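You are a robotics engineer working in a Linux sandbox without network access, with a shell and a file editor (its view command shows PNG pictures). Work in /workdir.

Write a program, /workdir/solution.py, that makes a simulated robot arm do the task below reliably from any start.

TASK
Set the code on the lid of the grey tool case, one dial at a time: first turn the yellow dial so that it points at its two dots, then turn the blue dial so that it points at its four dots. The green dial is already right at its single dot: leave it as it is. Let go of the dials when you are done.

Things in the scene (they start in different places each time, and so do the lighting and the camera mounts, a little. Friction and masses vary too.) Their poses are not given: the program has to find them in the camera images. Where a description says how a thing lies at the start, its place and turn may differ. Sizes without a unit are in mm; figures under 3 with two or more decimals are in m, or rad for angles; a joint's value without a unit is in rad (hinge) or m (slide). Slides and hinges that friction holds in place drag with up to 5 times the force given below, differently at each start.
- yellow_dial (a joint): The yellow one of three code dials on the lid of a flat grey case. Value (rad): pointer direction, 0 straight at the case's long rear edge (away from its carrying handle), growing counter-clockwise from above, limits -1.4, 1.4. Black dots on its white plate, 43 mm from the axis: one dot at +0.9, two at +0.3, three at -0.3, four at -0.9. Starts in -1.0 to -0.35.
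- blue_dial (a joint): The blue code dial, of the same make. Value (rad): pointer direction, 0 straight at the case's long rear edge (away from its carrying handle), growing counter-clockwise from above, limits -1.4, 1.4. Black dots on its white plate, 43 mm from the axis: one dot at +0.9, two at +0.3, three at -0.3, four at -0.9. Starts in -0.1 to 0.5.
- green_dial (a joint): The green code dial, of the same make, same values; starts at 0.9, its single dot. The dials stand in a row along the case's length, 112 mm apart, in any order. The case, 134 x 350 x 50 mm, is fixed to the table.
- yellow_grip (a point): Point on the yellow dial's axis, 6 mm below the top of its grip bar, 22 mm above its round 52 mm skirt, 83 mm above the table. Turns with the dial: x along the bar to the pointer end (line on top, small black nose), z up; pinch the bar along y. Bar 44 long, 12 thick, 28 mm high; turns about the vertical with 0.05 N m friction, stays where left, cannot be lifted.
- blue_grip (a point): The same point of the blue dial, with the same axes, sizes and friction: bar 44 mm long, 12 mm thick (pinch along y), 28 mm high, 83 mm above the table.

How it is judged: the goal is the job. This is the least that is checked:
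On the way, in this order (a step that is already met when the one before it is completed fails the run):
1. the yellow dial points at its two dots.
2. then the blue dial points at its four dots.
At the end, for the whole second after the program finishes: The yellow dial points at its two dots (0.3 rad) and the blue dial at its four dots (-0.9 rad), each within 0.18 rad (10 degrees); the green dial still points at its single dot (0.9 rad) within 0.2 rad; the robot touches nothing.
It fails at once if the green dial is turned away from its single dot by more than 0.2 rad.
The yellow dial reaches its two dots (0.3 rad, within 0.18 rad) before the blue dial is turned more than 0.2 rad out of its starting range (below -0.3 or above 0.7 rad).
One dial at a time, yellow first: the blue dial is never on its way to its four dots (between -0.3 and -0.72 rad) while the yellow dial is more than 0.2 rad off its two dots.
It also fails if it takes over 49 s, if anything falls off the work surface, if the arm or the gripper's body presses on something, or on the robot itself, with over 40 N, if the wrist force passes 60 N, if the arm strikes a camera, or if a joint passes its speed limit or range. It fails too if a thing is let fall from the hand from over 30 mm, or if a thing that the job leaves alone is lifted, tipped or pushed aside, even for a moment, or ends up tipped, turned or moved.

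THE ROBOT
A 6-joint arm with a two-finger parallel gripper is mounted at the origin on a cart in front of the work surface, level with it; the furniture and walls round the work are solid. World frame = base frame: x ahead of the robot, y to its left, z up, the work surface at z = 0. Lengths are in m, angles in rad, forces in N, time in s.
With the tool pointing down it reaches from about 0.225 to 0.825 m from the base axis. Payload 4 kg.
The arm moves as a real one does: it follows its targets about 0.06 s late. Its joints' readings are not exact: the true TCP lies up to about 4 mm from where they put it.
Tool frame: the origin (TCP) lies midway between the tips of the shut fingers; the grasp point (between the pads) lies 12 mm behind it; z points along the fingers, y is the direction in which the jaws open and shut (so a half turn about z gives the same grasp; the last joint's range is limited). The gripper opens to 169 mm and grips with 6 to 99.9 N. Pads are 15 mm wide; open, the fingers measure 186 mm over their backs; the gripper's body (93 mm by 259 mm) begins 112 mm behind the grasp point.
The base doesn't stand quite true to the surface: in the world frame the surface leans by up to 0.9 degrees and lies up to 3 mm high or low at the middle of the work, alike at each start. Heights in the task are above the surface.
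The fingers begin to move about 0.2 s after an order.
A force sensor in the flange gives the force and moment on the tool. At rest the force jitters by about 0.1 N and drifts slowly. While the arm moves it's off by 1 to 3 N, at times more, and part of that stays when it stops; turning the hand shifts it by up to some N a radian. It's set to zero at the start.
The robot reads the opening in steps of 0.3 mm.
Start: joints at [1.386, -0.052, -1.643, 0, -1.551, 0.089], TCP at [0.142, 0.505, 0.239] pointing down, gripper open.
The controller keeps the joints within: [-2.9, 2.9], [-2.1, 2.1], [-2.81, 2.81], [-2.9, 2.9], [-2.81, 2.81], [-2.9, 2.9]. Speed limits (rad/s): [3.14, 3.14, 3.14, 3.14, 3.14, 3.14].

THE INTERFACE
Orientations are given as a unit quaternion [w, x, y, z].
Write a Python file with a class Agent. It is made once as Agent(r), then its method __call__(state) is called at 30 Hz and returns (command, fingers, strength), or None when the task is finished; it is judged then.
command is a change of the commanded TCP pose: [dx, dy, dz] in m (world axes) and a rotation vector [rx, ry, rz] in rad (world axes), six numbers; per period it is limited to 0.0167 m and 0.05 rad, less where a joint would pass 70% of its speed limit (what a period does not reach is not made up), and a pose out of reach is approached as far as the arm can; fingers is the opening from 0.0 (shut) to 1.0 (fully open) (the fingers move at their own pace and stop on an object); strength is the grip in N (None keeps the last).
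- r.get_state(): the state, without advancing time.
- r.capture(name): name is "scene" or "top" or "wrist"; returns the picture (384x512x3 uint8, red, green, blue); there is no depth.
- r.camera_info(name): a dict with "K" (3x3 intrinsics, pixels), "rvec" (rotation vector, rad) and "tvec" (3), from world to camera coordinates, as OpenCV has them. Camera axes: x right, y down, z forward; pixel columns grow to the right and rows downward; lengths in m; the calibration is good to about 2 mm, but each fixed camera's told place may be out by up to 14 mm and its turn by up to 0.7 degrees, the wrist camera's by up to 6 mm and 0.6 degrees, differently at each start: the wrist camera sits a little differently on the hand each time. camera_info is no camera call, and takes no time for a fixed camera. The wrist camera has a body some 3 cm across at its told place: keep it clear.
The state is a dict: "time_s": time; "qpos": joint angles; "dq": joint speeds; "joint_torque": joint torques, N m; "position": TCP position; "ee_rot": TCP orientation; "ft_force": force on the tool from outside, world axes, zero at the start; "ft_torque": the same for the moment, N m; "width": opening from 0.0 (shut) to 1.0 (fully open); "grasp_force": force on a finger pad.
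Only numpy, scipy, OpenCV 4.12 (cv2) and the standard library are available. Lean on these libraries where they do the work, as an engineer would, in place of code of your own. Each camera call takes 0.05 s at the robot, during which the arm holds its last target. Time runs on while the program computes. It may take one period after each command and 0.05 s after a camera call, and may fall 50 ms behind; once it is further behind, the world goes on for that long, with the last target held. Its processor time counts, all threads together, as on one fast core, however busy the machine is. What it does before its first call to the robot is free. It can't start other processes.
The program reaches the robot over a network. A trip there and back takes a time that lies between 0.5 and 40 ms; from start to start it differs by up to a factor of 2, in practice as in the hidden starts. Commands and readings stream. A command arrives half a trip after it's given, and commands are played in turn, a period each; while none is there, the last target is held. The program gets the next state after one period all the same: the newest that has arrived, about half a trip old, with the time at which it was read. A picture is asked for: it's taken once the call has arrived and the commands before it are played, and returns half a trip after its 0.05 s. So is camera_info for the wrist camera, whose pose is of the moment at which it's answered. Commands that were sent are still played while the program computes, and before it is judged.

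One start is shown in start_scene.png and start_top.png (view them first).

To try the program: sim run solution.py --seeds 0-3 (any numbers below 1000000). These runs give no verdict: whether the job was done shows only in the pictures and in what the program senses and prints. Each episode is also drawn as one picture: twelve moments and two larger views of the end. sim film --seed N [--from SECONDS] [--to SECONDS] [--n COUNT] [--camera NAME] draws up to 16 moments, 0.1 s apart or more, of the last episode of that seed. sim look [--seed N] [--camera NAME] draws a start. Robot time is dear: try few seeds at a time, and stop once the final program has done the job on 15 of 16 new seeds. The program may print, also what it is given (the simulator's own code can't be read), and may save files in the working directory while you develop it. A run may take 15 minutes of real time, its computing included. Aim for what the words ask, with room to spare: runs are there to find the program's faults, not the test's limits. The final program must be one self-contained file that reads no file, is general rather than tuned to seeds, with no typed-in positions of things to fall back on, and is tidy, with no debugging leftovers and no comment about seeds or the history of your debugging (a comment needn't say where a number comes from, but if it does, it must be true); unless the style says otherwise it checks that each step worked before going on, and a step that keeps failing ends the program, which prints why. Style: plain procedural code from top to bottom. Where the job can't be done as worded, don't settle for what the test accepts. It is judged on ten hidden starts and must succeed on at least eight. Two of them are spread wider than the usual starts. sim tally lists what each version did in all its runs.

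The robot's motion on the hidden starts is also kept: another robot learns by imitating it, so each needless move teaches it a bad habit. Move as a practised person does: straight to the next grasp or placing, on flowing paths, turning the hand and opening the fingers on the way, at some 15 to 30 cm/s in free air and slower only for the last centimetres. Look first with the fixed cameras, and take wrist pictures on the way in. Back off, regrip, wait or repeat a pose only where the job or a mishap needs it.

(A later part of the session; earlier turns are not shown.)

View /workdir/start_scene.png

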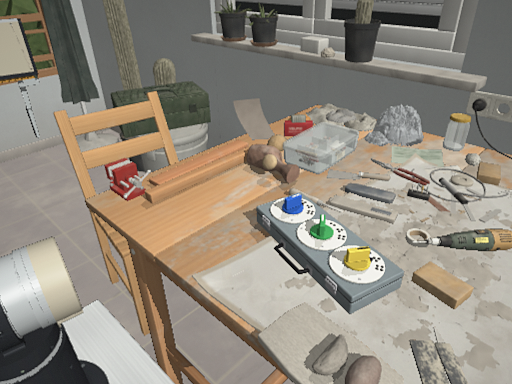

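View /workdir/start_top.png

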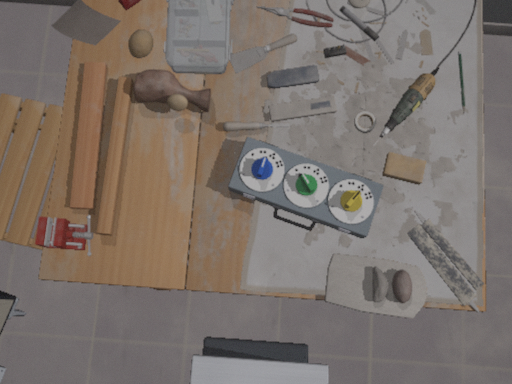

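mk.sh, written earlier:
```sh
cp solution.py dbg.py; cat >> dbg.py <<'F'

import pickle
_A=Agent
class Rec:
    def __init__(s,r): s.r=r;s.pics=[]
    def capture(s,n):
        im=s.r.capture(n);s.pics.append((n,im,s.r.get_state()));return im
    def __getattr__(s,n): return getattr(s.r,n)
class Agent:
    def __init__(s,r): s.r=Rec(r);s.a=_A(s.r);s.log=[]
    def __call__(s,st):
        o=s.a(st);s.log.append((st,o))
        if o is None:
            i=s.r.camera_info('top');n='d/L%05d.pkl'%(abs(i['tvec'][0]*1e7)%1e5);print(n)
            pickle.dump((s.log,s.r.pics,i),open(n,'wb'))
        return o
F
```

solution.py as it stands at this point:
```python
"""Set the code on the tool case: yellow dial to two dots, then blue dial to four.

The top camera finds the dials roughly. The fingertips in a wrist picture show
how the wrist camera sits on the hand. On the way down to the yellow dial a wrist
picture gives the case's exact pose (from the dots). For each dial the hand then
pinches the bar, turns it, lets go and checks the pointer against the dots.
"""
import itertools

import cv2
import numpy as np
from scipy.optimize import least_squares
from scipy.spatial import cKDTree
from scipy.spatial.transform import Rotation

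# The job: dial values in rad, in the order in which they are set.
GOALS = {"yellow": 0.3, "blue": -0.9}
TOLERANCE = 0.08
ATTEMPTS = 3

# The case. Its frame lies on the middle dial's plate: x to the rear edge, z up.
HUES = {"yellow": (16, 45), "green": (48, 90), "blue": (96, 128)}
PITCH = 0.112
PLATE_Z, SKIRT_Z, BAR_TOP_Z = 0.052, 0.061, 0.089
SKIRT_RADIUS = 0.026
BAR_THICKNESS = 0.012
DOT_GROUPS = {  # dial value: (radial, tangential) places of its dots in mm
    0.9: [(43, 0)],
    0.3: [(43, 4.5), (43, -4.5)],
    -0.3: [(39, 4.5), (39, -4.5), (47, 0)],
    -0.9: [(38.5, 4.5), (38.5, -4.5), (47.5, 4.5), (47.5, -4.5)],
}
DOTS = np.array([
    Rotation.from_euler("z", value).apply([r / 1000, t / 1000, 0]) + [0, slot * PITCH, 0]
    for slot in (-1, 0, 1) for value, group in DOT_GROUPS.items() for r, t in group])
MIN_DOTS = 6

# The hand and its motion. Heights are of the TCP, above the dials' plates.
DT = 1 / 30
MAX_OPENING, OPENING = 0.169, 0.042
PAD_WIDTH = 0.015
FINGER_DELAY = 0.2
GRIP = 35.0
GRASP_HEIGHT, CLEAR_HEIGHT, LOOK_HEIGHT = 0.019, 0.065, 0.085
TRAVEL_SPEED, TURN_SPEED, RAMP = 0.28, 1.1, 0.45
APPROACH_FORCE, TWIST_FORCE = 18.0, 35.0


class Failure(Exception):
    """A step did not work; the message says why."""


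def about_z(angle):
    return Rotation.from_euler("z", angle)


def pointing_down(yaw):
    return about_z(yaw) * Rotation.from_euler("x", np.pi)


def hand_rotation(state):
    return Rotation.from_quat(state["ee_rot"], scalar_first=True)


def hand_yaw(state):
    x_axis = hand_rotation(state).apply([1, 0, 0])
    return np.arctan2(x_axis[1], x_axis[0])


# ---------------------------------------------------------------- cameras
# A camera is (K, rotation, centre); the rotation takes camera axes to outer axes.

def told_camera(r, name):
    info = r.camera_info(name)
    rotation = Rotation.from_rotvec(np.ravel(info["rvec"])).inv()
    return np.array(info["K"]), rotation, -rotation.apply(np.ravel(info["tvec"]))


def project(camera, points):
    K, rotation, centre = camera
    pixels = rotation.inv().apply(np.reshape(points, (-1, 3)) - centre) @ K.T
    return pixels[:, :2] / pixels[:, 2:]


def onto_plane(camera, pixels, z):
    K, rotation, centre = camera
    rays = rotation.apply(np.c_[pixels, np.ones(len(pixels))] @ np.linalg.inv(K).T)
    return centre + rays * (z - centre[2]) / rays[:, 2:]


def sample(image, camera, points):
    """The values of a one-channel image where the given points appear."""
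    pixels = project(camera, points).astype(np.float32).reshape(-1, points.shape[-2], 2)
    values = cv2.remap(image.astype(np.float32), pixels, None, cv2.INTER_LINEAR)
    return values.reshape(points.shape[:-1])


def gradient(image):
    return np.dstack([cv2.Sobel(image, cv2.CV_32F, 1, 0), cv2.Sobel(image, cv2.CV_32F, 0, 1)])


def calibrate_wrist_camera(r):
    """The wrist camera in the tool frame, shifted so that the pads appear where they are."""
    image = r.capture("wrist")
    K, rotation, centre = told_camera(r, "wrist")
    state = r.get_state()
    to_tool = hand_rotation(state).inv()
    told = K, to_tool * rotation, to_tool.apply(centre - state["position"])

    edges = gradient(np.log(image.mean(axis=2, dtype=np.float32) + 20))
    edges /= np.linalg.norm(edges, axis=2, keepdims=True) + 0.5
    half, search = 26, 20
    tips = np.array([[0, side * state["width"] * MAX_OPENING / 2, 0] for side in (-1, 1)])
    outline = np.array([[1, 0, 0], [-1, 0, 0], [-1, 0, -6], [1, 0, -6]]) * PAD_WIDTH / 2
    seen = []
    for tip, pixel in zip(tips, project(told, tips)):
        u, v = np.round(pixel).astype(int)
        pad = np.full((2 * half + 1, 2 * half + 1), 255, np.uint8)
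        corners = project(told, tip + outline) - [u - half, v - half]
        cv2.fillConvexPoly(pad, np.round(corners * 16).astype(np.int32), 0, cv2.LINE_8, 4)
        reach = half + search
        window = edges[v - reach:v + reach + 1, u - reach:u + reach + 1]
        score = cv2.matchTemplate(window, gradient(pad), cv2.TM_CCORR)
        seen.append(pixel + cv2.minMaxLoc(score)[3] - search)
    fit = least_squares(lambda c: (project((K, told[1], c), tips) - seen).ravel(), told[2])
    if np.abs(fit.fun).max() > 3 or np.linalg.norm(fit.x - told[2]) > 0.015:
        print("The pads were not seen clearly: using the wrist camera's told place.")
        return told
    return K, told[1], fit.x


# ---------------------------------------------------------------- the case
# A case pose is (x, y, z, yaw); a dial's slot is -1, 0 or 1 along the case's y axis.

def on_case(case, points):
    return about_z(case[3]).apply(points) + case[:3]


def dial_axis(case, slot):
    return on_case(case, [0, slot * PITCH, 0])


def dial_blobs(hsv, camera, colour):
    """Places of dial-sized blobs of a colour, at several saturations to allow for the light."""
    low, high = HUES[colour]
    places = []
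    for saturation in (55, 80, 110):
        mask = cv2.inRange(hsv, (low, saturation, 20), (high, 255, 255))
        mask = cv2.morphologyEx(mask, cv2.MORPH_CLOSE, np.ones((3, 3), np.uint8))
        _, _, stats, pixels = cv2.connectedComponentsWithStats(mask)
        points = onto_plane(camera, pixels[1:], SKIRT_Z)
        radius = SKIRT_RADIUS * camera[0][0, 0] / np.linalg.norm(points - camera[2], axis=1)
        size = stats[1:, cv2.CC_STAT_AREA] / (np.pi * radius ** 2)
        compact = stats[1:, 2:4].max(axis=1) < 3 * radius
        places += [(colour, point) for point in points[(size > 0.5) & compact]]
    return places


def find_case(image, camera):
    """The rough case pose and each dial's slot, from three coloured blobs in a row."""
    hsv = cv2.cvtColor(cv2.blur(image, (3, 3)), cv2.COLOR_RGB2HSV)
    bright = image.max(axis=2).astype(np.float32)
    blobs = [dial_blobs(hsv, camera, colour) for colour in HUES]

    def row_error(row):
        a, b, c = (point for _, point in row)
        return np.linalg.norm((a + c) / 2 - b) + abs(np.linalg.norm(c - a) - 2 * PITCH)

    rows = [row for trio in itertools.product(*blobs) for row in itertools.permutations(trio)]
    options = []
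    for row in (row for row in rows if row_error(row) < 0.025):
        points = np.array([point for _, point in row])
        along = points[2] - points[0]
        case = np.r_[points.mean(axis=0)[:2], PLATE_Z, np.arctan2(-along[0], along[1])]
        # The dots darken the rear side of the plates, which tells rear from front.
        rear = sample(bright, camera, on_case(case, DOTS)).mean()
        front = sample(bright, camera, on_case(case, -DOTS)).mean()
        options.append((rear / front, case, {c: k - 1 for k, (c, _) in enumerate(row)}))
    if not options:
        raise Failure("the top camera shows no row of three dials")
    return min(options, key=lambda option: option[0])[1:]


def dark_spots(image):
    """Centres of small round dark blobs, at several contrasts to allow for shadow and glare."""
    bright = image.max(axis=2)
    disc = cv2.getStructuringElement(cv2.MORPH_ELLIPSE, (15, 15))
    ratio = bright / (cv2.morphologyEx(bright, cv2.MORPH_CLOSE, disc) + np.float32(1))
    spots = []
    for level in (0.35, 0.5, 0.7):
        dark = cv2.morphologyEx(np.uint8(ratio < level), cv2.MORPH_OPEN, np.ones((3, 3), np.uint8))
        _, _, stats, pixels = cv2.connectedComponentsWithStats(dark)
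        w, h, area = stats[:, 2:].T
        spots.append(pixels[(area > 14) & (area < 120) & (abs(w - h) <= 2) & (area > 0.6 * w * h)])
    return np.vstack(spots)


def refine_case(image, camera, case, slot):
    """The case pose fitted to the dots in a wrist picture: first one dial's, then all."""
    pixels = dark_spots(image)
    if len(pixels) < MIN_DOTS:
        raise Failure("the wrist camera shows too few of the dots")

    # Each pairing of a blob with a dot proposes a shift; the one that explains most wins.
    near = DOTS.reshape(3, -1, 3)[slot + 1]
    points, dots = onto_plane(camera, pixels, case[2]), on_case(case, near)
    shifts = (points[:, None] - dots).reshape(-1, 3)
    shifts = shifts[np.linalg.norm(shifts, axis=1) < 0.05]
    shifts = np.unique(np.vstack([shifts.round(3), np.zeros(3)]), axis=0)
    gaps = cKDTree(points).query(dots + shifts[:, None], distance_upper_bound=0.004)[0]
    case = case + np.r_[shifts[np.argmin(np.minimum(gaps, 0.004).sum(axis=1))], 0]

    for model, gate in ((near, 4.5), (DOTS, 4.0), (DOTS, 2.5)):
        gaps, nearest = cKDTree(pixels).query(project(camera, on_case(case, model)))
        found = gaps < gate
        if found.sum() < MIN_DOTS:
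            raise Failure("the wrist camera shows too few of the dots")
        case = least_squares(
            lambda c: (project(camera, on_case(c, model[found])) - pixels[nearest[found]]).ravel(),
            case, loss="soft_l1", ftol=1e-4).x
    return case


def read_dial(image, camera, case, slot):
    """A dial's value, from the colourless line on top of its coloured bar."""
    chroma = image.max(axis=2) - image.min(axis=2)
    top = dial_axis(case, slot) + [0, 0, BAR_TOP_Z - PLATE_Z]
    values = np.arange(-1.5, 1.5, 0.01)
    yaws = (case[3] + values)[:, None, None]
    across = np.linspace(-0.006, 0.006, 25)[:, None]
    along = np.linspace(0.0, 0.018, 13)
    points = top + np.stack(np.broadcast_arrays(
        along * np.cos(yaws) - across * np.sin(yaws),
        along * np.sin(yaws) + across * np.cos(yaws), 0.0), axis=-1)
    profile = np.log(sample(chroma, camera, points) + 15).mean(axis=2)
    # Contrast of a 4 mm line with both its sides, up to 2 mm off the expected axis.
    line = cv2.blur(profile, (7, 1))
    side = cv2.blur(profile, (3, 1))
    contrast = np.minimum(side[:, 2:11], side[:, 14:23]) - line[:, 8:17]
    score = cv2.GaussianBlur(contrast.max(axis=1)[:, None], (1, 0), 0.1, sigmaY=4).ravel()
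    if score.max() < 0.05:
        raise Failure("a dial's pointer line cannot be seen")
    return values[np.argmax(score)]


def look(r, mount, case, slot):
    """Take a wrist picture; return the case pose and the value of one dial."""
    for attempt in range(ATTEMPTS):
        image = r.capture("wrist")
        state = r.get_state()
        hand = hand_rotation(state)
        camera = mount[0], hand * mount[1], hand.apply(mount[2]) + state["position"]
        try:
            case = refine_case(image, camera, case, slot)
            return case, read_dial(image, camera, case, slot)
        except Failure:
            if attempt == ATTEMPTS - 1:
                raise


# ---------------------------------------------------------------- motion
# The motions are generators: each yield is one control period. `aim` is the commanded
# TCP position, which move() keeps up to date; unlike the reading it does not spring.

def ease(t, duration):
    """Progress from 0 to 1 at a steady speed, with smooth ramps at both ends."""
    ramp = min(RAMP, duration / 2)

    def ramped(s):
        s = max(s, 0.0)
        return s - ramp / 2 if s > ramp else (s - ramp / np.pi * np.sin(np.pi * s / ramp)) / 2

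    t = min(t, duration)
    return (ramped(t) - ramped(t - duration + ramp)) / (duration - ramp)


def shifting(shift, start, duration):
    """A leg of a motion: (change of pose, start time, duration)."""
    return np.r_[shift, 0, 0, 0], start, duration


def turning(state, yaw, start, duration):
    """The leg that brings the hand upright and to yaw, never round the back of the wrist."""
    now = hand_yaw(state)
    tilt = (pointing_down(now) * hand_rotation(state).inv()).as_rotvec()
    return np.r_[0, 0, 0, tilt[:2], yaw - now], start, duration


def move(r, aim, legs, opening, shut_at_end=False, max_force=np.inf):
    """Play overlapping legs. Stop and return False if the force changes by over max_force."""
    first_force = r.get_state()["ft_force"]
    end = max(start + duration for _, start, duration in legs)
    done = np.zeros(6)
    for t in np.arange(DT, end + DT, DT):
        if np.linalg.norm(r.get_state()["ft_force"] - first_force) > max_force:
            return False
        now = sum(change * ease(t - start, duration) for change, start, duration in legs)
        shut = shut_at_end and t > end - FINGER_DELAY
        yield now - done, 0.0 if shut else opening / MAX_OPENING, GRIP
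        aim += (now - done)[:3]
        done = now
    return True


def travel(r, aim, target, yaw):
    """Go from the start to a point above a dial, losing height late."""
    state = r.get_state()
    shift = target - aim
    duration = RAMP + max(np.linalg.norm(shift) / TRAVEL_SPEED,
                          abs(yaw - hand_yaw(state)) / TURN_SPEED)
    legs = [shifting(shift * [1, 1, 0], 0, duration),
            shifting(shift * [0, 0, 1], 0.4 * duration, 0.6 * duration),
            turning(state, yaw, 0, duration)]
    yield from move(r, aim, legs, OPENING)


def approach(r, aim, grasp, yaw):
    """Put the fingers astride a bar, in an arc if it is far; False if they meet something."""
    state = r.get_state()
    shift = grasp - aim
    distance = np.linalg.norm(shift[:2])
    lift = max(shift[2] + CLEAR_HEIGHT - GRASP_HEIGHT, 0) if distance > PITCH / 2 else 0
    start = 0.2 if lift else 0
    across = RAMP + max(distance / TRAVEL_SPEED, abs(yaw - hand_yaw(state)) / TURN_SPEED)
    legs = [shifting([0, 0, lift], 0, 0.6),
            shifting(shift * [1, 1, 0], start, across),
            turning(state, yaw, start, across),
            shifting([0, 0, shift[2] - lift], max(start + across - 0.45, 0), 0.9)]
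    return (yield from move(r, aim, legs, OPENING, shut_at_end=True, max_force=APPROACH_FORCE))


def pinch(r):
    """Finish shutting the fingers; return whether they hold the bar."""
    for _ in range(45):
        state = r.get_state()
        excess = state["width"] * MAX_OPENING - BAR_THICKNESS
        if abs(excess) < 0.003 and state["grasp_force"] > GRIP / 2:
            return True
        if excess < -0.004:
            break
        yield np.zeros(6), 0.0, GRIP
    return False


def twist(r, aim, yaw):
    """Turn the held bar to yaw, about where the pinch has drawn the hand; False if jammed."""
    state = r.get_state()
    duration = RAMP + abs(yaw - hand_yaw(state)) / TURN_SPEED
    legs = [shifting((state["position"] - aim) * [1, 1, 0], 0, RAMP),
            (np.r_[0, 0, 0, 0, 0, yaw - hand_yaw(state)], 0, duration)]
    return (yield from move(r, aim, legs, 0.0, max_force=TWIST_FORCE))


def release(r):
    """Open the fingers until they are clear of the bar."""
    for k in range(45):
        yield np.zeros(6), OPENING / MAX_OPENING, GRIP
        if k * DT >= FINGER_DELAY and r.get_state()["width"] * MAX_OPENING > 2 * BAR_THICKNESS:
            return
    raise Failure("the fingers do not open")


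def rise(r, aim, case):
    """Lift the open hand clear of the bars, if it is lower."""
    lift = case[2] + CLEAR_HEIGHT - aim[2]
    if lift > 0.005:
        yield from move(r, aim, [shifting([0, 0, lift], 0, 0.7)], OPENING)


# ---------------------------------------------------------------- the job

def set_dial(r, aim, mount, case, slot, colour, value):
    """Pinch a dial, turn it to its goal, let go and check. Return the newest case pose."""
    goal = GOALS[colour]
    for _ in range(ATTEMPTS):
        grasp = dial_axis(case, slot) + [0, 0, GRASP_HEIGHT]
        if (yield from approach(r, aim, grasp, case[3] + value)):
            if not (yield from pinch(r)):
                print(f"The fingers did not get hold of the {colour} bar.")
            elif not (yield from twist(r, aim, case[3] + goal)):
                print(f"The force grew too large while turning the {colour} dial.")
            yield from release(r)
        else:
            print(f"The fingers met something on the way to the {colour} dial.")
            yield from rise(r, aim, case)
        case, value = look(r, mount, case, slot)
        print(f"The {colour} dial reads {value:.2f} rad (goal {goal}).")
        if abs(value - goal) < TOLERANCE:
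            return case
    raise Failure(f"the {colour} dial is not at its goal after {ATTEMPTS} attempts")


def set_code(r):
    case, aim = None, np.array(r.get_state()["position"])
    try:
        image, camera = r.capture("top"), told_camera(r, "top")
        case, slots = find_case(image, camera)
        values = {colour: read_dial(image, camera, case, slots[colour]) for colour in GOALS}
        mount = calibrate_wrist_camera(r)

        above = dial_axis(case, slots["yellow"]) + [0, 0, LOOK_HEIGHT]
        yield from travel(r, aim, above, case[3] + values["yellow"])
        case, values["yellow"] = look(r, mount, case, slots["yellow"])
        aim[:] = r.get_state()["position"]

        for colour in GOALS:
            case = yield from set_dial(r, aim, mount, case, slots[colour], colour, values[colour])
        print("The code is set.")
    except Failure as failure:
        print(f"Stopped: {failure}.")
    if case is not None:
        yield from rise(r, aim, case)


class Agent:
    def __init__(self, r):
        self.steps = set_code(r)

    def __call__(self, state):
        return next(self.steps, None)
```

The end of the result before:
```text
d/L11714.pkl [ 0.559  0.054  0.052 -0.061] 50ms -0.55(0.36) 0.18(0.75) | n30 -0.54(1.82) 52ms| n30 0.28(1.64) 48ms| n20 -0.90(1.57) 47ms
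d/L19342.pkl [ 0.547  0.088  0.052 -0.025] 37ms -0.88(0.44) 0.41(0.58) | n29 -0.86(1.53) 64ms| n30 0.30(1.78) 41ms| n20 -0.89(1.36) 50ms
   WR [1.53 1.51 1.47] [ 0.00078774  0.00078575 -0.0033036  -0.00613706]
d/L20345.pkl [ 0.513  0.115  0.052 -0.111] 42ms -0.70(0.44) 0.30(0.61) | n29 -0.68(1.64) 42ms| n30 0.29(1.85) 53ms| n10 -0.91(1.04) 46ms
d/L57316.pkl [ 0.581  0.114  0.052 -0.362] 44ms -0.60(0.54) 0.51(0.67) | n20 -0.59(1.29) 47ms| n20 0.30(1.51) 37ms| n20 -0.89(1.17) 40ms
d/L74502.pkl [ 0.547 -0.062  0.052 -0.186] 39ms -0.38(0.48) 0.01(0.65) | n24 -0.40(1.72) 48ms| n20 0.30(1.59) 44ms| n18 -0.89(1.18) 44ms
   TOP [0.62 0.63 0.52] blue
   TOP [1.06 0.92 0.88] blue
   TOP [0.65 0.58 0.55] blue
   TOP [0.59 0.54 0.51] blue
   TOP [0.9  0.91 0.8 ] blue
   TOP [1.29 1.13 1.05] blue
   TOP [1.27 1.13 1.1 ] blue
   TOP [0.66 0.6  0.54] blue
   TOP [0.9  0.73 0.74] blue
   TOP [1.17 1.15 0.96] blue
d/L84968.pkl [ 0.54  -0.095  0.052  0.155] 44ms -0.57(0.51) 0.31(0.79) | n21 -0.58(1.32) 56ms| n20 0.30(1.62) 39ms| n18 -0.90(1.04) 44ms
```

```bash
cd /workdir; python3 - <<'E'
s=open('solution.py').read()
def rep(a,b):
    global s
    assert a in s,a
    s=s.replace(a,b)
rep("PITCH = 0.112",'TINTS = {"yellow": (0.5, 0.5, -1.0), "blue": (-1.0, 0.0, 1.0)}  # RGB weights, zero on grey\nPITCH = 0.112')
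rep("def read_dial(image, camera, case, slot):","def read_dial(image, camera, case, slot, colour):")
rep("chroma = image.max(axis=2) - image.min(axis=2)","chroma = np.maximum(image @ np.float32(TINTS[colour]), 0)")
rep("score.max() < 0.05","score.max() < 0.1")
rep('Failure("a dial\'s pointer line cannot be seen")','Failure(f"the {colour} dial\'s pointer line cannot be seen")')
rep("def look(r, mount, case, slot):","def look(r, mount, case, slot, colour):")
rep("read_dial(image, camera, case, slot)","read_dial(image, camera, case, slot, colour)")
rep("look(r, mount, case, slot)","look(r, mount, case, slot, colour)")
rep("{colour: read_dial(image, camera, case, slots[colour]) for colour in GOALS}","{c: read_dial(image, camera, case, slots[c], c) for c in GOALS}")
rep('look(r, mount, case, slots["yellow"])','look(r, mount, case, slots["yellow"], "yellow")')
open('solution.py','w').write(s)
s=open('marg.py').read()
import re
s=s.replace("< 0.05","< 0.1");s=re.sub(r"(read_dial\([^()]*sl\[c\])\)",r"\1,c)",s)
open('marg.py','w').write(s)
E
python3 marg.py
sh mk.sh; python3 - <<'E'
s=open('dbg.py').read()
s=s.replace("    for _ in range(ATTEMPTS):\n        grasp = dial_axis(case, slot) + [0, 0, GRASP_HEIGHT]","    for _ in range(ATTEMPTS):\n        grasp = dial_axis(case, slot) + [0, 0, GRASP_HEIGHT]\n        if _==0 and colour=='blue': grasp=grasp+about_z(case[3]+value).apply([0,0.024,0])")
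s=s.replace("twist(r, aim, case[3] + goal)","twist(r, aim, case[3] + goal - (0.3 if _==0 else 0))")
open('fault.py','w').write(s)
E
sim run fault.py --seeds 8
```

```text
d/L11714.pkl [ 0.559  0.054  0.052 -0.061] 59ms -0.55(0.37) 0.18(0.75) | n30 -0.55(2.05) 25ms| n30 0.29(1.75) 30ms| n20 -0.90(1.85) 24ms
d/L19342.pkl [ 0.547  0.088  0.052 -0.025] 37ms -0.88(0.44) 0.41(0.58) | n29 -0.86(1.80) 36ms| n30 0.30(1.97) 38ms| n20 -0.89(1.66) 24ms
   WR [1.53 1.51 1.47] [ 0.00078774  0.00078575 -0.0033036  -0.00613706]
d/L20345.pkl [ 0.513  0.115  0.052 -0.111] 31ms -0.70(0.46) 0.30(0.61) | n29 -0.68(1.82) 22ms| n30 0.29(1.98) 25ms| n10 -0.90(1.72) 32ms
d/L57316.pkl [ 0.581  0.114  0.052 -0.362] 46ms -0.61(0.56) 0.51(0.67) | n20 -0.59(1.39) 23ms| n20 0.30(1.57) 25ms| n20 -0.89(1.44) 29ms
d/L74502.pkl [ 0.547 -0.062  0.052 -0.186] 40ms -0.38(0.50) 0.01(0.65) | n24 -0.40(1.74) 38ms| n20 0.30(1.58) 27ms| n18 -0.89(1.63) 28ms
d/L84968.pkl [ 0.54  -0.095  0.052  0.155] 44ms -0.57(0.51) 0.31(0.80) | n21 -0.58(1.47) 33ms| n20 0.29(1.75) 36ms| n18 -0.90(1.48) 27ms
seed 8: ran (14.77 s)
  peaks (forces smoothed over 0.04 s; joint_speed as a share of its limit): {'wrist_N': 33.78, 'joint_speed': 0.35}
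  printed:
    The yellow dial reads -0.01 rad (goal 0.3).
    The yellow dial reads 0.29 rad (goal 0.3).
    The fingers met something on the way to the blue dial.
    The blue dial reads 0.27 rad (goal -0.9).
    The blue dial reads -0.89 rad (goal -0.9).
    The code is set.
    d/L92111.pkl
seed 8 drawn, picture: /workdir/pics/film_21_8.png
1 run
```

```bash
cd /workdir; cat solution.py; awk 'length>100' solution.py; sim run solution.py --seeds 100-107
```

```text
"""Set the code on the tool case: yellow dial to two dots, then blue dial to four.

The top camera finds the dials roughly. The fingertips in a wrist picture show
how the wrist camera sits on the hand. On the way down to the yellow dial a wrist
picture gives the case's exact pose (from the dots). For each dial the hand then
pinches the bar, turns it, lets go and checks the pointer against the dots.
"""
import itertools

import cv2
import numpy as np
from scipy.optimize import least_squares
from scipy.spatial import cKDTree
from scipy.spatial.transform import Rotation

# The job: dial values in rad, in the order in which they are set.
GOALS = {"yellow": 0.3, "blue": -0.9}
TOLERANCE = 0.08
ATTEMPTS = 3

# The case. Its frame lies on the middle dial's plate: x to the rear edge, z up.
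HUES = {"yellow": (16, 45), "green": (48, 90), "blue": (96, 128)}
TINTS = {"yellow": (0.5, 0.5, -1.0), "blue": (-1.0, 0.0, 1.0)}  # RGB weights, zero on grey
PITCH = 0.112
PLATE_Z, SKIRT_Z, BAR_TOP_Z = 0.052, 0.061, 0.089
SKIRT_RADIUS = 0.026
BAR_THICKNESS = 0.012
DOT_GROUPS = {  # dial value: (radial, tangential) places of its dots in mm
    0.9: [(43, 0)],
    0.3: [(43, 4.5), (43, -4.5)],
    -0.3: [(39, 4.5), (39, -4.5), (47, 0)],
    -0.9: [(38.5, 4.5), (38.5, -4.5), (47.5, 4.5), (47.5, -4.5)],
}
DOTS = np.array([
    Rotation.from_euler("z", value).apply([r / 1000, t / 1000, 0]) + [0, slot * PITCH, 0]
    for slot in (-1, 0, 1) for value, group in DOT_GROUPS.items() for r, t in group])
MIN_DOTS = 6

# The hand and its motion. Heights are of the TCP, above the dials' plates.
DT = 1 / 30
MAX_OPENING, OPENING = 0.169, 0.042
PAD_WIDTH = 0.015
FINGER_DELAY = 0.2
GRIP = 35.0
GRASP_HEIGHT, CLEAR_HEIGHT, LOOK_HEIGHT = 0.019, 0.065, 0.085
TRAVEL_SPEED, TURN_SPEED, RAMP = 0.28, 1.1, 0.45
APPROACH_FORCE, TWIST_FORCE = 18.0, 35.0


class Failure(Exception):
    """A step did not work; the message says why."""


def about_z(angle):
    return Rotation.from_euler("z", angle)


def pointing_down(yaw):
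    return about_z(yaw) * Rotation.from_euler("x", np.pi)


def hand_rotation(state):
    return Rotation.from_quat(state["ee_rot"], scalar_first=True)


def hand_yaw(state):
    x_axis = hand_rotation(state).apply([1, 0, 0])
    return np.arctan2(x_axis[1], x_axis[0])


# ---------------------------------------------------------------- cameras
# A camera is (K, rotation, centre); the rotation takes camera axes to outer axes.

def told_camera(r, name):
    info = r.camera_info(name)
    rotation = Rotation.from_rotvec(np.ravel(info["rvec"])).inv()
    return np.array(info["K"]), rotation, -rotation.apply(np.ravel(info["tvec"]))


def project(camera, points):
    K, rotation, centre = camera
    pixels = rotation.inv().apply(np.reshape(points, (-1, 3)) - centre) @ K.T
    return pixels[:, :2] / pixels[:, 2:]


def onto_plane(camera, pixels, z):
    K, rotation, centre = camera
    rays = rotation.apply(np.c_[pixels, np.ones(len(pixels))] @ np.linalg.inv(K).T)
    return centre + rays * (z - centre[2]) / rays[:, 2:]


def sample(image, camera, points):
    """The values of a one-channel image where the given points appear."""
    pixels = project(camera, points).astype(np.float32).reshape(-1, points.shape[-2], 2)
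    values = cv2.remap(image.astype(np.float32), pixels, None, cv2.INTER_LINEAR)
    return values.reshape(points.shape[:-1])


def gradient(image):
    return np.dstack([cv2.Sobel(image, cv2.CV_32F, 1, 0), cv2.Sobel(image, cv2.CV_32F, 0, 1)])


def calibrate_wrist_camera(r):
    """The wrist camera in the tool frame, shifted so that the pads appear where they are."""
    image = r.capture("wrist")
    K, rotation, centre = told_camera(r, "wrist")
    state = r.get_state()
    to_tool = hand_rotation(state).inv()
    told = K, to_tool * rotation, to_tool.apply(centre - state["position"])

    edges = gradient(np.log(image.mean(axis=2, dtype=np.float32) + 20))
    edges /= np.linalg.norm(edges, axis=2, keepdims=True) + 0.5
    half, search = 26, 20
    tips = np.array([[0, side * state["width"] * MAX_OPENING / 2, 0] for side in (-1, 1)])
    outline = np.array([[1, 0, 0], [-1, 0, 0], [-1, 0, -6], [1, 0, -6]]) * PAD_WIDTH / 2
    seen = []
    for tip, pixel in zip(tips, project(told, tips)):
        u, v = np.round(pixel).astype(int)
        pad = np.full((2 * half + 1, 2 * half + 1), 255, np.uint8)
        corners = project(told, tip + outline) - [u - half, v - half]
        cv2.fillConvexPoly(pad, np.round(corners * 16).astype(np.int32), 0, cv2.LINE_8, 4)
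        reach = half + search
        window = edges[v - reach:v + reach + 1, u - reach:u + reach + 1]
        score = cv2.matchTemplate(window, gradient(pad), cv2.TM_CCORR)
        seen.append(pixel + cv2.minMaxLoc(score)[3] - search)
    fit = least_squares(lambda c: (project((K, told[1], c), tips) - seen).ravel(), told[2])
    if np.abs(fit.fun).max() > 3 or np.linalg.norm(fit.x - told[2]) > 0.015:
        print("The pads were not seen clearly: using the wrist camera's told place.")
        return told
    return K, told[1], fit.x


# ---------------------------------------------------------------- the case
# A case pose is (x, y, z, yaw); a dial's slot is -1, 0 or 1 along the case's y axis.

def on_case(case, points):
    return about_z(case[3]).apply(points) + case[:3]


def dial_axis(case, slot):
    return on_case(case, [0, slot * PITCH, 0])


def dial_blobs(hsv, camera, colour):
    """Places of dial-sized blobs of a colour, at several saturations to allow for the light."""
    low, high = HUES[colour]
    places = []
    for saturation in (55, 80, 110):
        mask = cv2.inRange(hsv, (low, saturation, 20), (high, 255, 255))
        mask = cv2.morphologyEx(mask, cv2.MORPH_CLOSE, np.ones((3, 3), np.uint8))
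        _, _, stats, pixels = cv2.connectedComponentsWithStats(mask)
        points = onto_plane(camera, pixels[1:], SKIRT_Z)
        radius = SKIRT_RADIUS * camera[0][0, 0] / np.linalg.norm(points - camera[2], axis=1)
        size = stats[1:, cv2.CC_STAT_AREA] / (np.pi * radius ** 2)
        compact = stats[1:, 2:4].max(axis=1) < 3 * radius
        places += [(colour, point) for point in points[(size > 0.5) & compact]]
    return places


def find_case(image, camera):
    """The rough case pose and each dial's slot, from three coloured blobs in a row."""
    hsv = cv2.cvtColor(cv2.blur(image, (3, 3)), cv2.COLOR_RGB2HSV)
    bright = image.max(axis=2).astype(np.float32)
    blobs = [dial_blobs(hsv, camera, colour) for colour in HUES]

    def row_error(row):
        a, b, c = (point for _, point in row)
        return np.linalg.norm((a + c) / 2 - b) + abs(np.linalg.norm(c - a) - 2 * PITCH)

    rows = [row for trio in itertools.product(*blobs) for row in itertools.permutations(trio)]
    options = []
    for row in (row for row in rows if row_error(row) < 0.025):
        points = np.array([point for _, point in row])
        along = points[2] - points[0]
        case = np.r_[points.mean(axis=0)[:2], PLATE_Z, np.arctan2(-along[0], along[1])]
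        # The dots darken the rear side of the plates, which tells rear from front.
        rear = sample(bright, camera, on_case(case, DOTS)).mean()
        front = sample(bright, camera, on_case(case, -DOTS)).mean()
        options.append((rear / front, case, {c: k - 1 for k, (c, _) in enumerate(row)}))
    if not options:
        raise Failure("the top camera shows no row of three dials")
    return min(options, key=lambda option: option[0])[1:]


def dark_spots(image):
    """Centres of small round dark blobs, at several contrasts to allow for shadow and glare."""
    bright = image.max(axis=2)
    disc = cv2.getStructuringElement(cv2.MORPH_ELLIPSE, (15, 15))
    ratio = bright / (cv2.morphologyEx(bright, cv2.MORPH_CLOSE, disc) + np.float32(1))
    spots = []
    for level in (0.35, 0.5, 0.7):
        dark = cv2.morphologyEx(np.uint8(ratio < level), cv2.MORPH_OPEN, np.ones((3, 3), np.uint8))
        _, _, stats, pixels = cv2.connectedComponentsWithStats(dark)
        w, h, area = stats[:, 2:].T
        spots.append(pixels[(area > 14) & (area < 120) & (abs(w - h) <= 2) & (area > 0.6 * w * h)])
    return np.vstack(spots)


def refine_case(image, camera, case, slot):
    """The case pose fitted to the dots in a wrist picture: first one dial's, then all."""
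    pixels = dark_spots(image)
    if len(pixels) < MIN_DOTS:
        raise Failure("the wrist camera shows too few of the dots")

    # Each pairing of a blob with a dot proposes a shift; the one that explains most wins.
    near = DOTS.reshape(3, -1, 3)[slot + 1]
    points, dots = onto_plane(camera, pixels, case[2]), on_case(case, near)
    shifts = (points[:, None] - dots).reshape(-1, 3)
    shifts = shifts[np.linalg.norm(shifts, axis=1) < 0.05]
    shifts = np.unique(np.vstack([shifts.round(3), np.zeros(3)]), axis=0)
    gaps = cKDTree(points).query(dots + shifts[:, None], distance_upper_bound=0.004)[0]
    case = case + np.r_[shifts[np.argmin(np.minimum(gaps, 0.004).sum(axis=1))], 0]

    for model, gate in ((near, 4.5), (DOTS, 4.0), (DOTS, 2.5)):
        gaps, nearest = cKDTree(pixels).query(project(camera, on_case(case, model)))
        found = gaps < gate
        if found.sum() < MIN_DOTS:
            raise Failure("the wrist camera shows too few of the dots")
        case = least_squares(
            lambda c: (project(camera, on_case(c, model[found])) - pixels[nearest[found]]).ravel(),
            case, loss="soft_l1", ftol=1e-4).x
    return case


def read_dial(image, camera, case, slot, colour):
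    """A dial's value, from the colourless line on top of its coloured bar."""
    chroma = np.maximum(image @ np.float32(TINTS[colour]), 0)
    top = dial_axis(case, slot) + [0, 0, BAR_TOP_Z - PLATE_Z]
    values = np.arange(-1.5, 1.5, 0.01)
    yaws = (case[3] + values)[:, None, None]
    across = np.linspace(-0.006, 0.006, 25)[:, None]
    along = np.linspace(0.0, 0.018, 13)
    points = top + np.stack(np.broadcast_arrays(
        along * np.cos(yaws) - across * np.sin(yaws),
        along * np.sin(yaws) + across * np.cos(yaws), 0.0), axis=-1)
    profile = np.log(sample(chroma, camera, points) + 15).mean(axis=2)
    # Contrast of a 4 mm line with both its sides, up to 2 mm off the expected axis.
    line = cv2.blur(profile, (7, 1))
    side = cv2.blur(profile, (3, 1))
    contrast = np.minimum(side[:, 2:11], side[:, 14:23]) - line[:, 8:17]
    score = cv2.GaussianBlur(contrast.max(axis=1)[:, None], (1, 0), 0.1, sigmaY=4).ravel()
    if score.max() < 0.1:
        raise Failure(f"the {colour} dial's pointer line cannot be seen")
    return values[np.argmax(score)]


def look(r, mount, case, slot, colour):
    """Take a wrist picture; return the case pose and the value of one dial."""
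    for attempt in range(ATTEMPTS):
        image = r.capture("wrist")
        state = r.get_state()
        hand = hand_rotation(state)
        camera = mount[0], hand * mount[1], hand.apply(mount[2]) + state["position"]
        try:
            case = refine_case(image, camera, case, slot)
            return case, read_dial(image, camera, case, slot, colour)
        except Failure:
            if attempt == ATTEMPTS - 1:
                raise


# ---------------------------------------------------------------- motion
# The motions are generators: each yield is one control period. `aim` is the commanded
# TCP position, which move() keeps up to date; unlike the reading it does not spring.

def ease(t, duration):
    """Progress from 0 to 1 at a steady speed, with smooth ramps at both ends."""
    ramp = min(RAMP, duration / 2)

    def ramped(s):
        s = max(s, 0.0)
        return s - ramp / 2 if s > ramp else (s - ramp / np.pi * np.sin(np.pi * s / ramp)) / 2

    t = min(t, duration)
    return (ramped(t) - ramped(t - duration + ramp)) / (duration - ramp)


def shifting(shift, start, duration):
    """A leg of a motion: (change of pose, start time, duration)."""
    return np.r_[shift, 0, 0, 0], start, duration


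def turning(state, yaw, start, duration):
    """The leg that brings the hand upright and to yaw, never round the back of the wrist."""
    now = hand_yaw(state)
    tilt = (pointing_down(now) * hand_rotation(state).inv()).as_rotvec()
    return np.r_[0, 0, 0, tilt[:2], yaw - now], start, duration


def move(r, aim, legs, opening, shut_at_end=False, max_force=np.inf):
    """Play overlapping legs. Stop and return False if the force changes by over max_force."""
    first_force = r.get_state()["ft_force"]
    end = max(start + duration for _, start, duration in legs)
    done = np.zeros(6)
    for t in np.arange(DT, end + DT, DT):
        if np.linalg.norm(r.get_state()["ft_force"] - first_force) > max_force:
            return False
        now = sum(change * ease(t - start, duration) for change, start, duration in legs)
        shut = shut_at_end and t > end - FINGER_DELAY
        yield now - done, 0.0 if shut else opening / MAX_OPENING, GRIP
        aim += (now - done)[:3]
        done = now
    return True


def travel(r, aim, target, yaw):
    """Go from the start to a point above a dial, losing height late."""
    state = r.get_state()
    shift = target - aim
    duration = RAMP + max(np.linalg.norm(shift) / TRAVEL_SPEED,
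                          abs(yaw - hand_yaw(state)) / TURN_SPEED)
    legs = [shifting(shift * [1, 1, 0], 0, duration),
            shifting(shift * [0, 0, 1], 0.4 * duration, 0.6 * duration),
            turning(state, yaw, 0, duration)]
    yield from move(r, aim, legs, OPENING)


def approach(r, aim, grasp, yaw):
    """Put the fingers astride a bar, in an arc if it is far; False if they meet something."""
    state = r.get_state()
    shift = grasp - aim
    distance = np.linalg.norm(shift[:2])
    lift = max(shift[2] + CLEAR_HEIGHT - GRASP_HEIGHT, 0) if distance > PITCH / 2 else 0
    start = 0.2 if lift else 0
    across = RAMP + max(distance / TRAVEL_SPEED, abs(yaw - hand_yaw(state)) / TURN_SPEED)
    legs = [shifting([0, 0, lift], 0, 0.6),
            shifting(shift * [1, 1, 0], start, across),
            turning(state, yaw, start, across),
            shifting([0, 0, shift[2] - lift], max(start + across - 0.45, 0), 0.9)]
    return (yield from move(r, aim, legs, OPENING, shut_at_end=True, max_force=APPROACH_FORCE))


def pinch(r):
    """Finish shutting the fingers; return whether they hold the bar."""
    for _ in range(45):
        state = r.get_state()
        excess = state["width"] * MAX_OPENING - BAR_THICKNESS
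        if abs(excess) < 0.003 and state["grasp_force"] > GRIP / 2:
            return True
        if excess < -0.004:
            break
        yield np.zeros(6), 0.0, GRIP
    return False


def twist(r, aim, yaw):
    """Turn the held bar to yaw, about where the pinch has drawn the hand; False if jammed."""
    state = r.get_state()
    duration = RAMP + abs(yaw - hand_yaw(state)) / TURN_SPEED
    legs = [shifting((state["position"] - aim) * [1, 1, 0], 0, RAMP),
            (np.r_[0, 0, 0, 0, 0, yaw - hand_yaw(state)], 0, duration)]
    return (yield from move(r, aim, legs, 0.0, max_force=TWIST_FORCE))


def release(r):
    """Open the fingers until they are clear of the bar."""
    for k in range(45):
        yield np.zeros(6), OPENING / MAX_OPENING, GRIP
        if k * DT >= FINGER_DELAY and r.get_state()["width"] * MAX_OPENING > 2 * BAR_THICKNESS:
            return
    raise Failure("the fingers do not open")


def rise(r, aim, case):
    """Lift the open hand clear of the bars, if it is lower."""
    lift = case[2] + CLEAR_HEIGHT - aim[2]
    if lift > 0.005:
        yield from move(r, aim, [shifting([0, 0, lift], 0, 0.7)], OPENING)


# ---------------------------------------------------------------- the job

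def set_dial(r, aim, mount, case, slot, colour, value):
    """Pinch a dial, turn it to its goal, let go and check. Return the newest case pose."""
    goal = GOALS[colour]
    for _ in range(ATTEMPTS):
        grasp = dial_axis(case, slot) + [0, 0, GRASP_HEIGHT]
        if (yield from approach(r, aim, grasp, case[3] + value)):
            if not (yield from pinch(r)):
                print(f"The fingers did not get hold of the {colour} bar.")
            elif not (yield from twist(r, aim, case[3] + goal)):
                print(f"The force grew too large while turning the {colour} dial.")
            yield from release(r)
        else:
            print(f"The fingers met something on the way to the {colour} dial.")
            yield from rise(r, aim, case)
        case, value = look(r, mount, case, slot, colour)
        print(f"The {colour} dial reads {value:.2f} rad (goal {goal}).")
        if abs(value - goal) < TOLERANCE:
            return case
    raise Failure(f"the {colour} dial is not at its goal after {ATTEMPTS} attempts")


def set_code(r):
    case, aim = None, np.array(r.get_state()["position"])
    try:
        image, camera = r.capture("top"), told_camera(r, "top")
        case, slots = find_case(image, camera)
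        values = {c: read_dial(image, camera, case, slots[c], c) for c in GOALS}
        mount = calibrate_wrist_camera(r)

        above = dial_axis(case, slots["yellow"]) + [0, 0, LOOK_HEIGHT]
        yield from travel(r, aim, above, case[3] + values["yellow"])
        case, values["yellow"] = look(r, mount, case, slots["yellow"], "yellow")
        aim[:] = r.get_state()["position"]

        for colour in GOALS:
            case = yield from set_dial(r, aim, mount, case, slots[colour], colour, values[colour])
        print("The code is set.")
    except Failure as failure:
        print(f"Stopped: {failure}.")
    if case is not None:
        yield from rise(r, aim, case)


class Agent:
    def __init__(self, r):
        self.steps = set_code(r)

    def __call__(self, state):
        return next(self.steps, None)
seed 100: ran (11.33 s, 0.05 s of it while the program computed)
  peaks (forces smoothed over 0.04 s; joint_speed as a share of its limit): {'wrist_N': 9.98, 'joint_speed': 0.35}
  printed:
    The yellow dial reads 0.29 rad (goal 0.3).
    The blue dial reads -0.89 rad (goal -0.9).
    The code is set.
seed 101: ran (12.54 s, 0.06 s of it while the program computed)
  peaks (forces smoothed over 0.04 s; joint_speed as a share of its limit): {'wrist_N': 12.51, 'joint_speed': 0.35}
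  printed:
    The yellow dial reads 0.30 rad (goal 0.3).
    The blue dial reads -0.88 rad (goal -0.9).
    The code is set.
seed 102: ran (11.42 s, 0.06 s of it while the program computed)
  peaks (forces smoothed over 0.04 s; joint_speed as a share of its limit): {'wrist_N': 9.03, 'joint_speed': 0.35}
  printed:
    The yellow dial reads 0.30 rad (goal 0.3).
    The blue dial reads -0.89 rad (goal -0.9).
    The code is set.
seed 103: ran (11.22 s, 0.11 s of it while the program computed)
  peaks (forces smoothed over 0.04 s; joint_speed as a share of its limit): {'wrist_N': 8.22, 'joint_speed': 0.35}
  printed:
    The yellow dial reads 0.30 rad (goal 0.3).
    The blue dial reads -0.89 rad (goal -0.9).
    The code is set.
seed 104: ran (11.7 s)
  peaks (forces smoothed over 0.04 s; joint_speed as a share of its limit): {'wrist_N': 11.4, 'joint_speed': 0.35}
  printed:
    The yellow dial reads 0.31 rad (goal 0.3).
    The blue dial reads -0.88 rad (goal -0.9).
    The code is set.
seed 105: ran (11.65 s)
  peaks (forces smoothed over 0.04 s; joint_speed as a share of its limit): {'wrist_N': 8.38, 'joint_speed': 0.35}
  printed:
    The yellow dial reads 0.31 rad (goal 0.3).
    The blue dial reads -0.89 rad (goal -0.9).
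    The code is set.
seed 106: ran (11.76 s, 0.06 s of it while the program computed)
  peaks (forces smoothed over 0.04 s; joint_speed as a share of its limit): {'wrist_N': 9.81, 'joint_speed': 0.35}
  printed:
    The yellow dial reads 0.30 rad (goal 0.3).
    The blue dial reads -0.87 rad (goal -0.9).
    The code is set.
seed 107: ran (11.33 s, 0.05 s of it while the program computed)
  peaks (forces smoothed over 0.04 s; joint_speed as a share of its limit): {'wrist_N': 10.66, 'joint_speed': 0.35}
  printed:
    The yellow dial reads 0.30 rad (goal 0.3).
    The blue dial reads -0.89 rad (goal -0.9).
    The code is set.
seed 100 drawn, picture: /workdir/pics/film_29_100.png
seed 101 drawn, picture: /workdir/pics/film_29_101.png
seed 102 drawn, picture: /workdir/pics/film_29_102.png
seed 103 drawn, picture: /workdir/pics/film_29_103.png
seed 104 drawn, picture: /workdir/pics/film_29_104.png
seed 105 drawn, picture: /workdir/pics/film_29_105.png
seed 106 drawn, picture: /workdir/pics/film_29_106.png
seed 107 drawn, picture: /workdir/pics/film_29_107.png
8 run
```

```bash
cd /workdir; sim run solution.py --seeds 108-115 | grep -v drawn; sim tally; python3 - <<'E'
import cv2,glob,numpy as np
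for name,seeds in(('e1',range(100,108)),('e2',range(108,116))):
    o=[]
    for s in seeds:
        im=cv2.imread(glob.glob(f'pics/film_*_{s}.png')[0])[675:]
        o.append(np.hstack([im[100:400,140:460],cv2.resize(im[130:340,760:1090],(471,300),interpolation=cv2.INTER_CUBIC)]))
    cv2.imwrite(name+'.png',np.vstack([np.hstack(o[i:i+2]) for i in range(0,8,2)]))
E
```

View /workdir/e1.png

View /workdir/e2.png

```text
seed 108: ran (11.96 s)
  peaks (forces smoothed over 0.04 s; joint_speed as a share of its limit): {'wrist_N': 9.11, 'joint_speed': 0.35}
  printed:
    The yellow dial reads 0.29 rad (goal 0.3).
    The blue dial reads -0.90 rad (goal -0.9).
    The code is set.
seed 109: ran (12.05 s, 0.06 s of it while the program computed)
  peaks (forces smoothed over 0.04 s; joint_speed as a share of its limit): {'wrist_N': 9.14, 'joint_speed': 0.35}
  printed:
    The yellow dial reads 0.29 rad (goal 0.3).
    The blue dial reads -0.90 rad (goal -0.9).
    The code is set.
seed 110: ran (11.71 s, 0.05 s of it while the program computed)
  peaks (forces smoothed over 0.04 s; joint_speed as a share of its limit): {'wrist_N': 9.66, 'joint_speed': 0.35}
  printed:
    The yellow dial reads 0.30 rad (goal 0.3).
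    The blue dial reads -0.88 rad (goal -0.9).
    The code is set.
seed 111: ran (12.52 s, 0.11 s of it while the program computed)
  peaks (forces smoothed over 0.04 s; joint_speed as a share of its limit): {'wrist_N': 9.75, 'joint_speed': 0.35}
  printed:
    The yellow dial reads 0.30 rad (goal 0.3).
    The blue dial reads -0.89 rad (goal -0.9).
    The code is set.
seed 112: ran (11.07 s)
  peaks (forces smoothed over 0.04 s; joint_speed as a share of its limit): {'wrist_N': 8.3, 'joint_speed': 0.35}
  printed:
    The yellow dial reads 0.30 rad (goal 0.3).
    The blue dial reads -0.90 rad (goal -0.9).
    The code is set.
seed 113: ran (11.82 s, 0.12 s of it while the program computed)
  peaks (forces smoothed over 0.04 s; joint_speed as a share of its limit): {'wrist_N': 10.85, 'joint_speed': 0.35}
  printed:
    The yellow dial reads 0.29 rad (goal 0.3).
    The blue dial reads -0.89 rad (goal -0.9).
    The code is set.
seed 114: ran (11.53 s, 0.07 s of it while the program computed)
  peaks (forces smoothed over 0.04 s; joint_speed as a share of its limit): {'wrist_N': 10.82, 'joint_speed': 0.35}
  printed:
    The yellow dial reads 0.29 rad (goal 0.3).
    The blue dial reads -0.89 rad (goal -0.9).
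    The code is set.
seed 115: ran (12.06 s, 0.05 s of it while the program computed)
  peaks (forces smoothed over 0.04 s; joint_speed as a share of its limit): {'wrist_N': 10.41, 'joint_speed': 0.35}
  printed:
    The yellow dial reads 0.29 rad (goal 0.3).
    The blue dial reads -0.88 rad (goal -0.9).
    The code is set.
8 run
version 1, probe.py: 8 runs, on seeds 0-7; peak wrist force 0 N, highest fall 0 mm, largest shift of a thing to be left alone 0 mm
version 2, rough.py: 4 runs, on seeds 2-5; peak wrist force 2 N, highest fall 0 mm, largest shift of a thing to be left alone 0 mm
version 3, dbg.py: 2 runs, on seeds 0-1; peak wrist force 10 N, highest fall 0 mm, largest shift of a thing to be left alone 0 mm
version 4, dbg.py: 6 runs, on seeds 2-7; peak wrist force 17 N, highest fall 0 mm, largest shift of a thing to be left alone 0 mm
version 5, fault.py: 1 runs, on seeds 8; peak wrist force 34 N, highest fall 0 mm, largest shift of a thing to be left alone 0 mm
version 6, solution.py as it stands: 16 runs, on seeds 100-115; peak wrist force 12 N, highest fall 0 mm, largest shift of a thing to be left alone 0 mm
```

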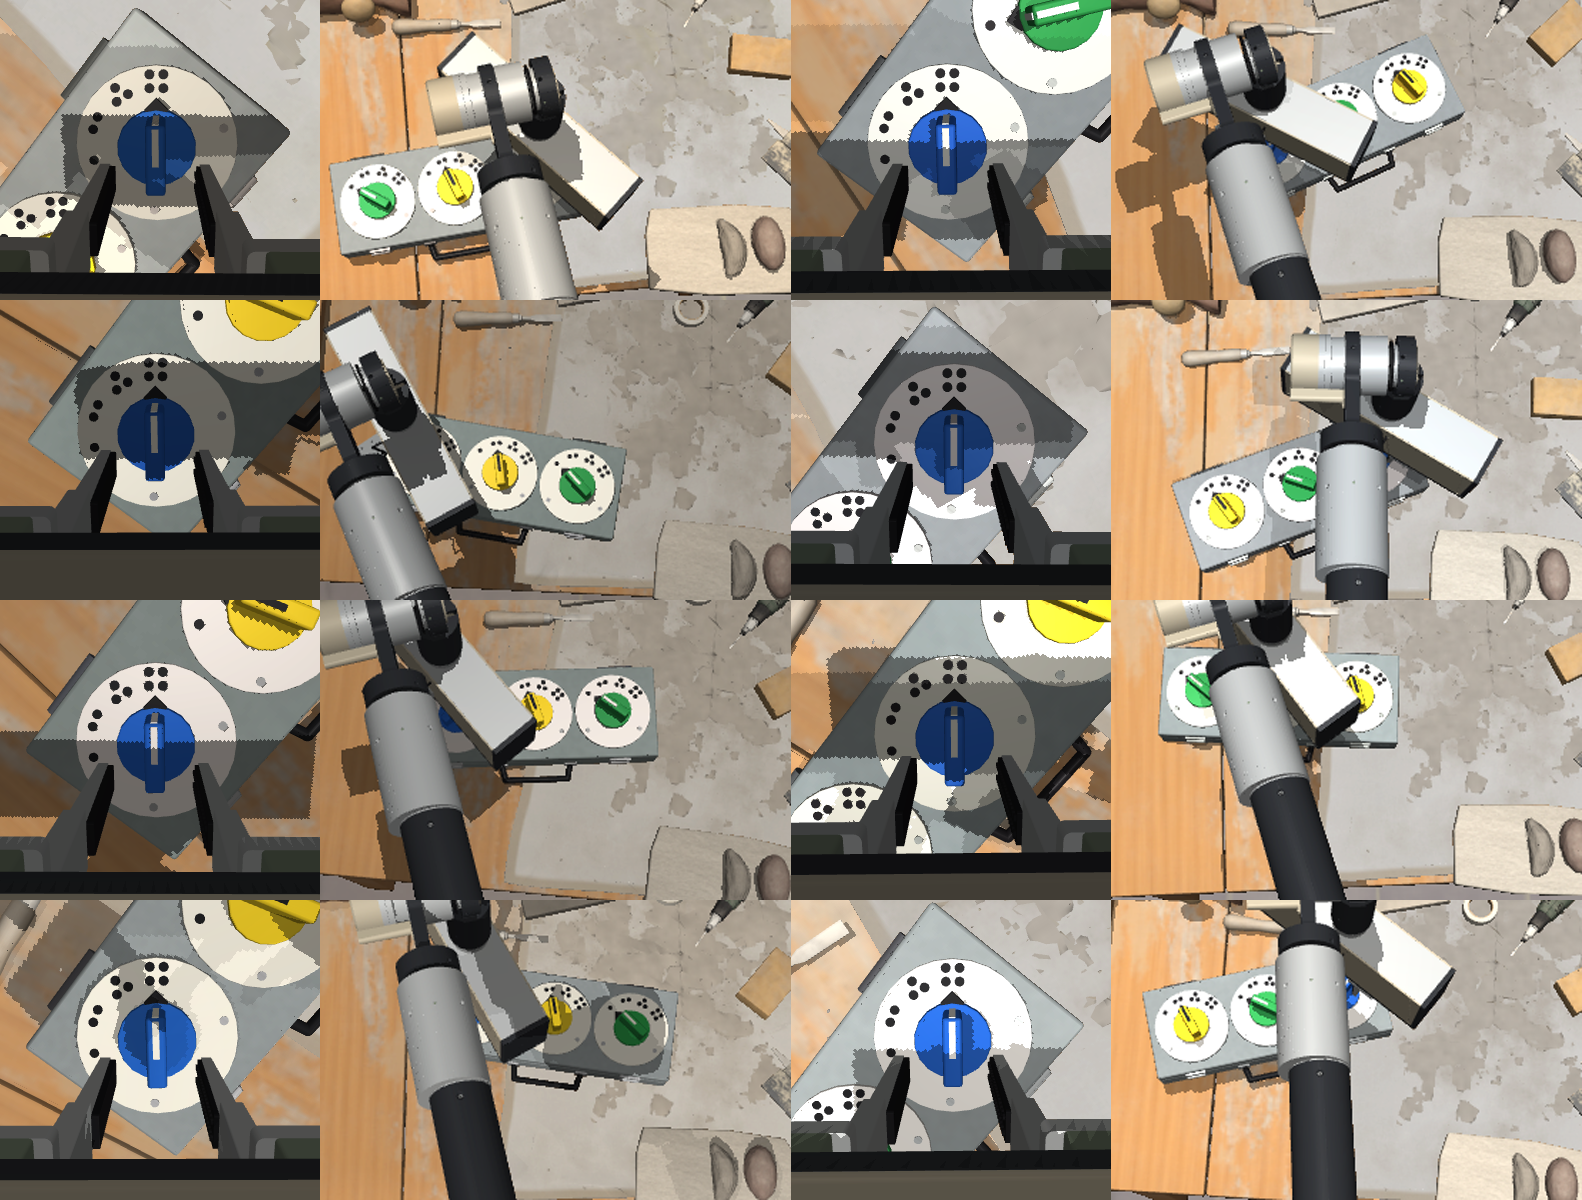

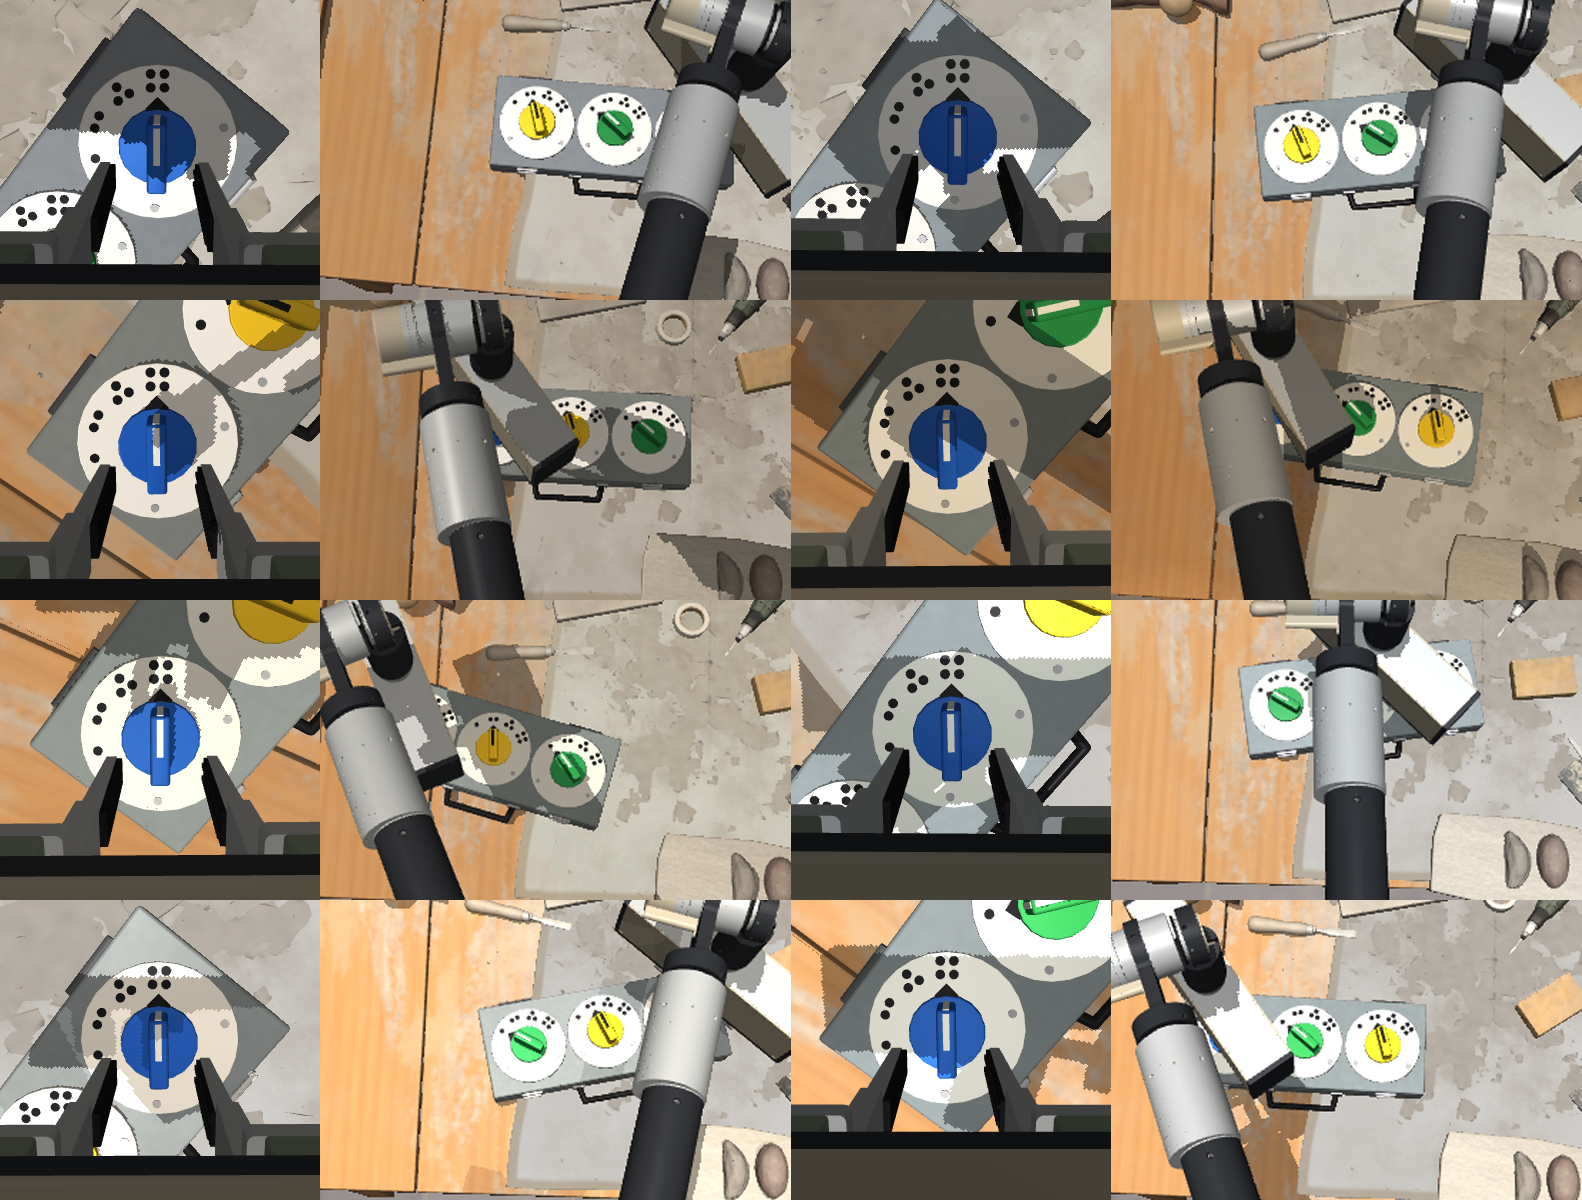

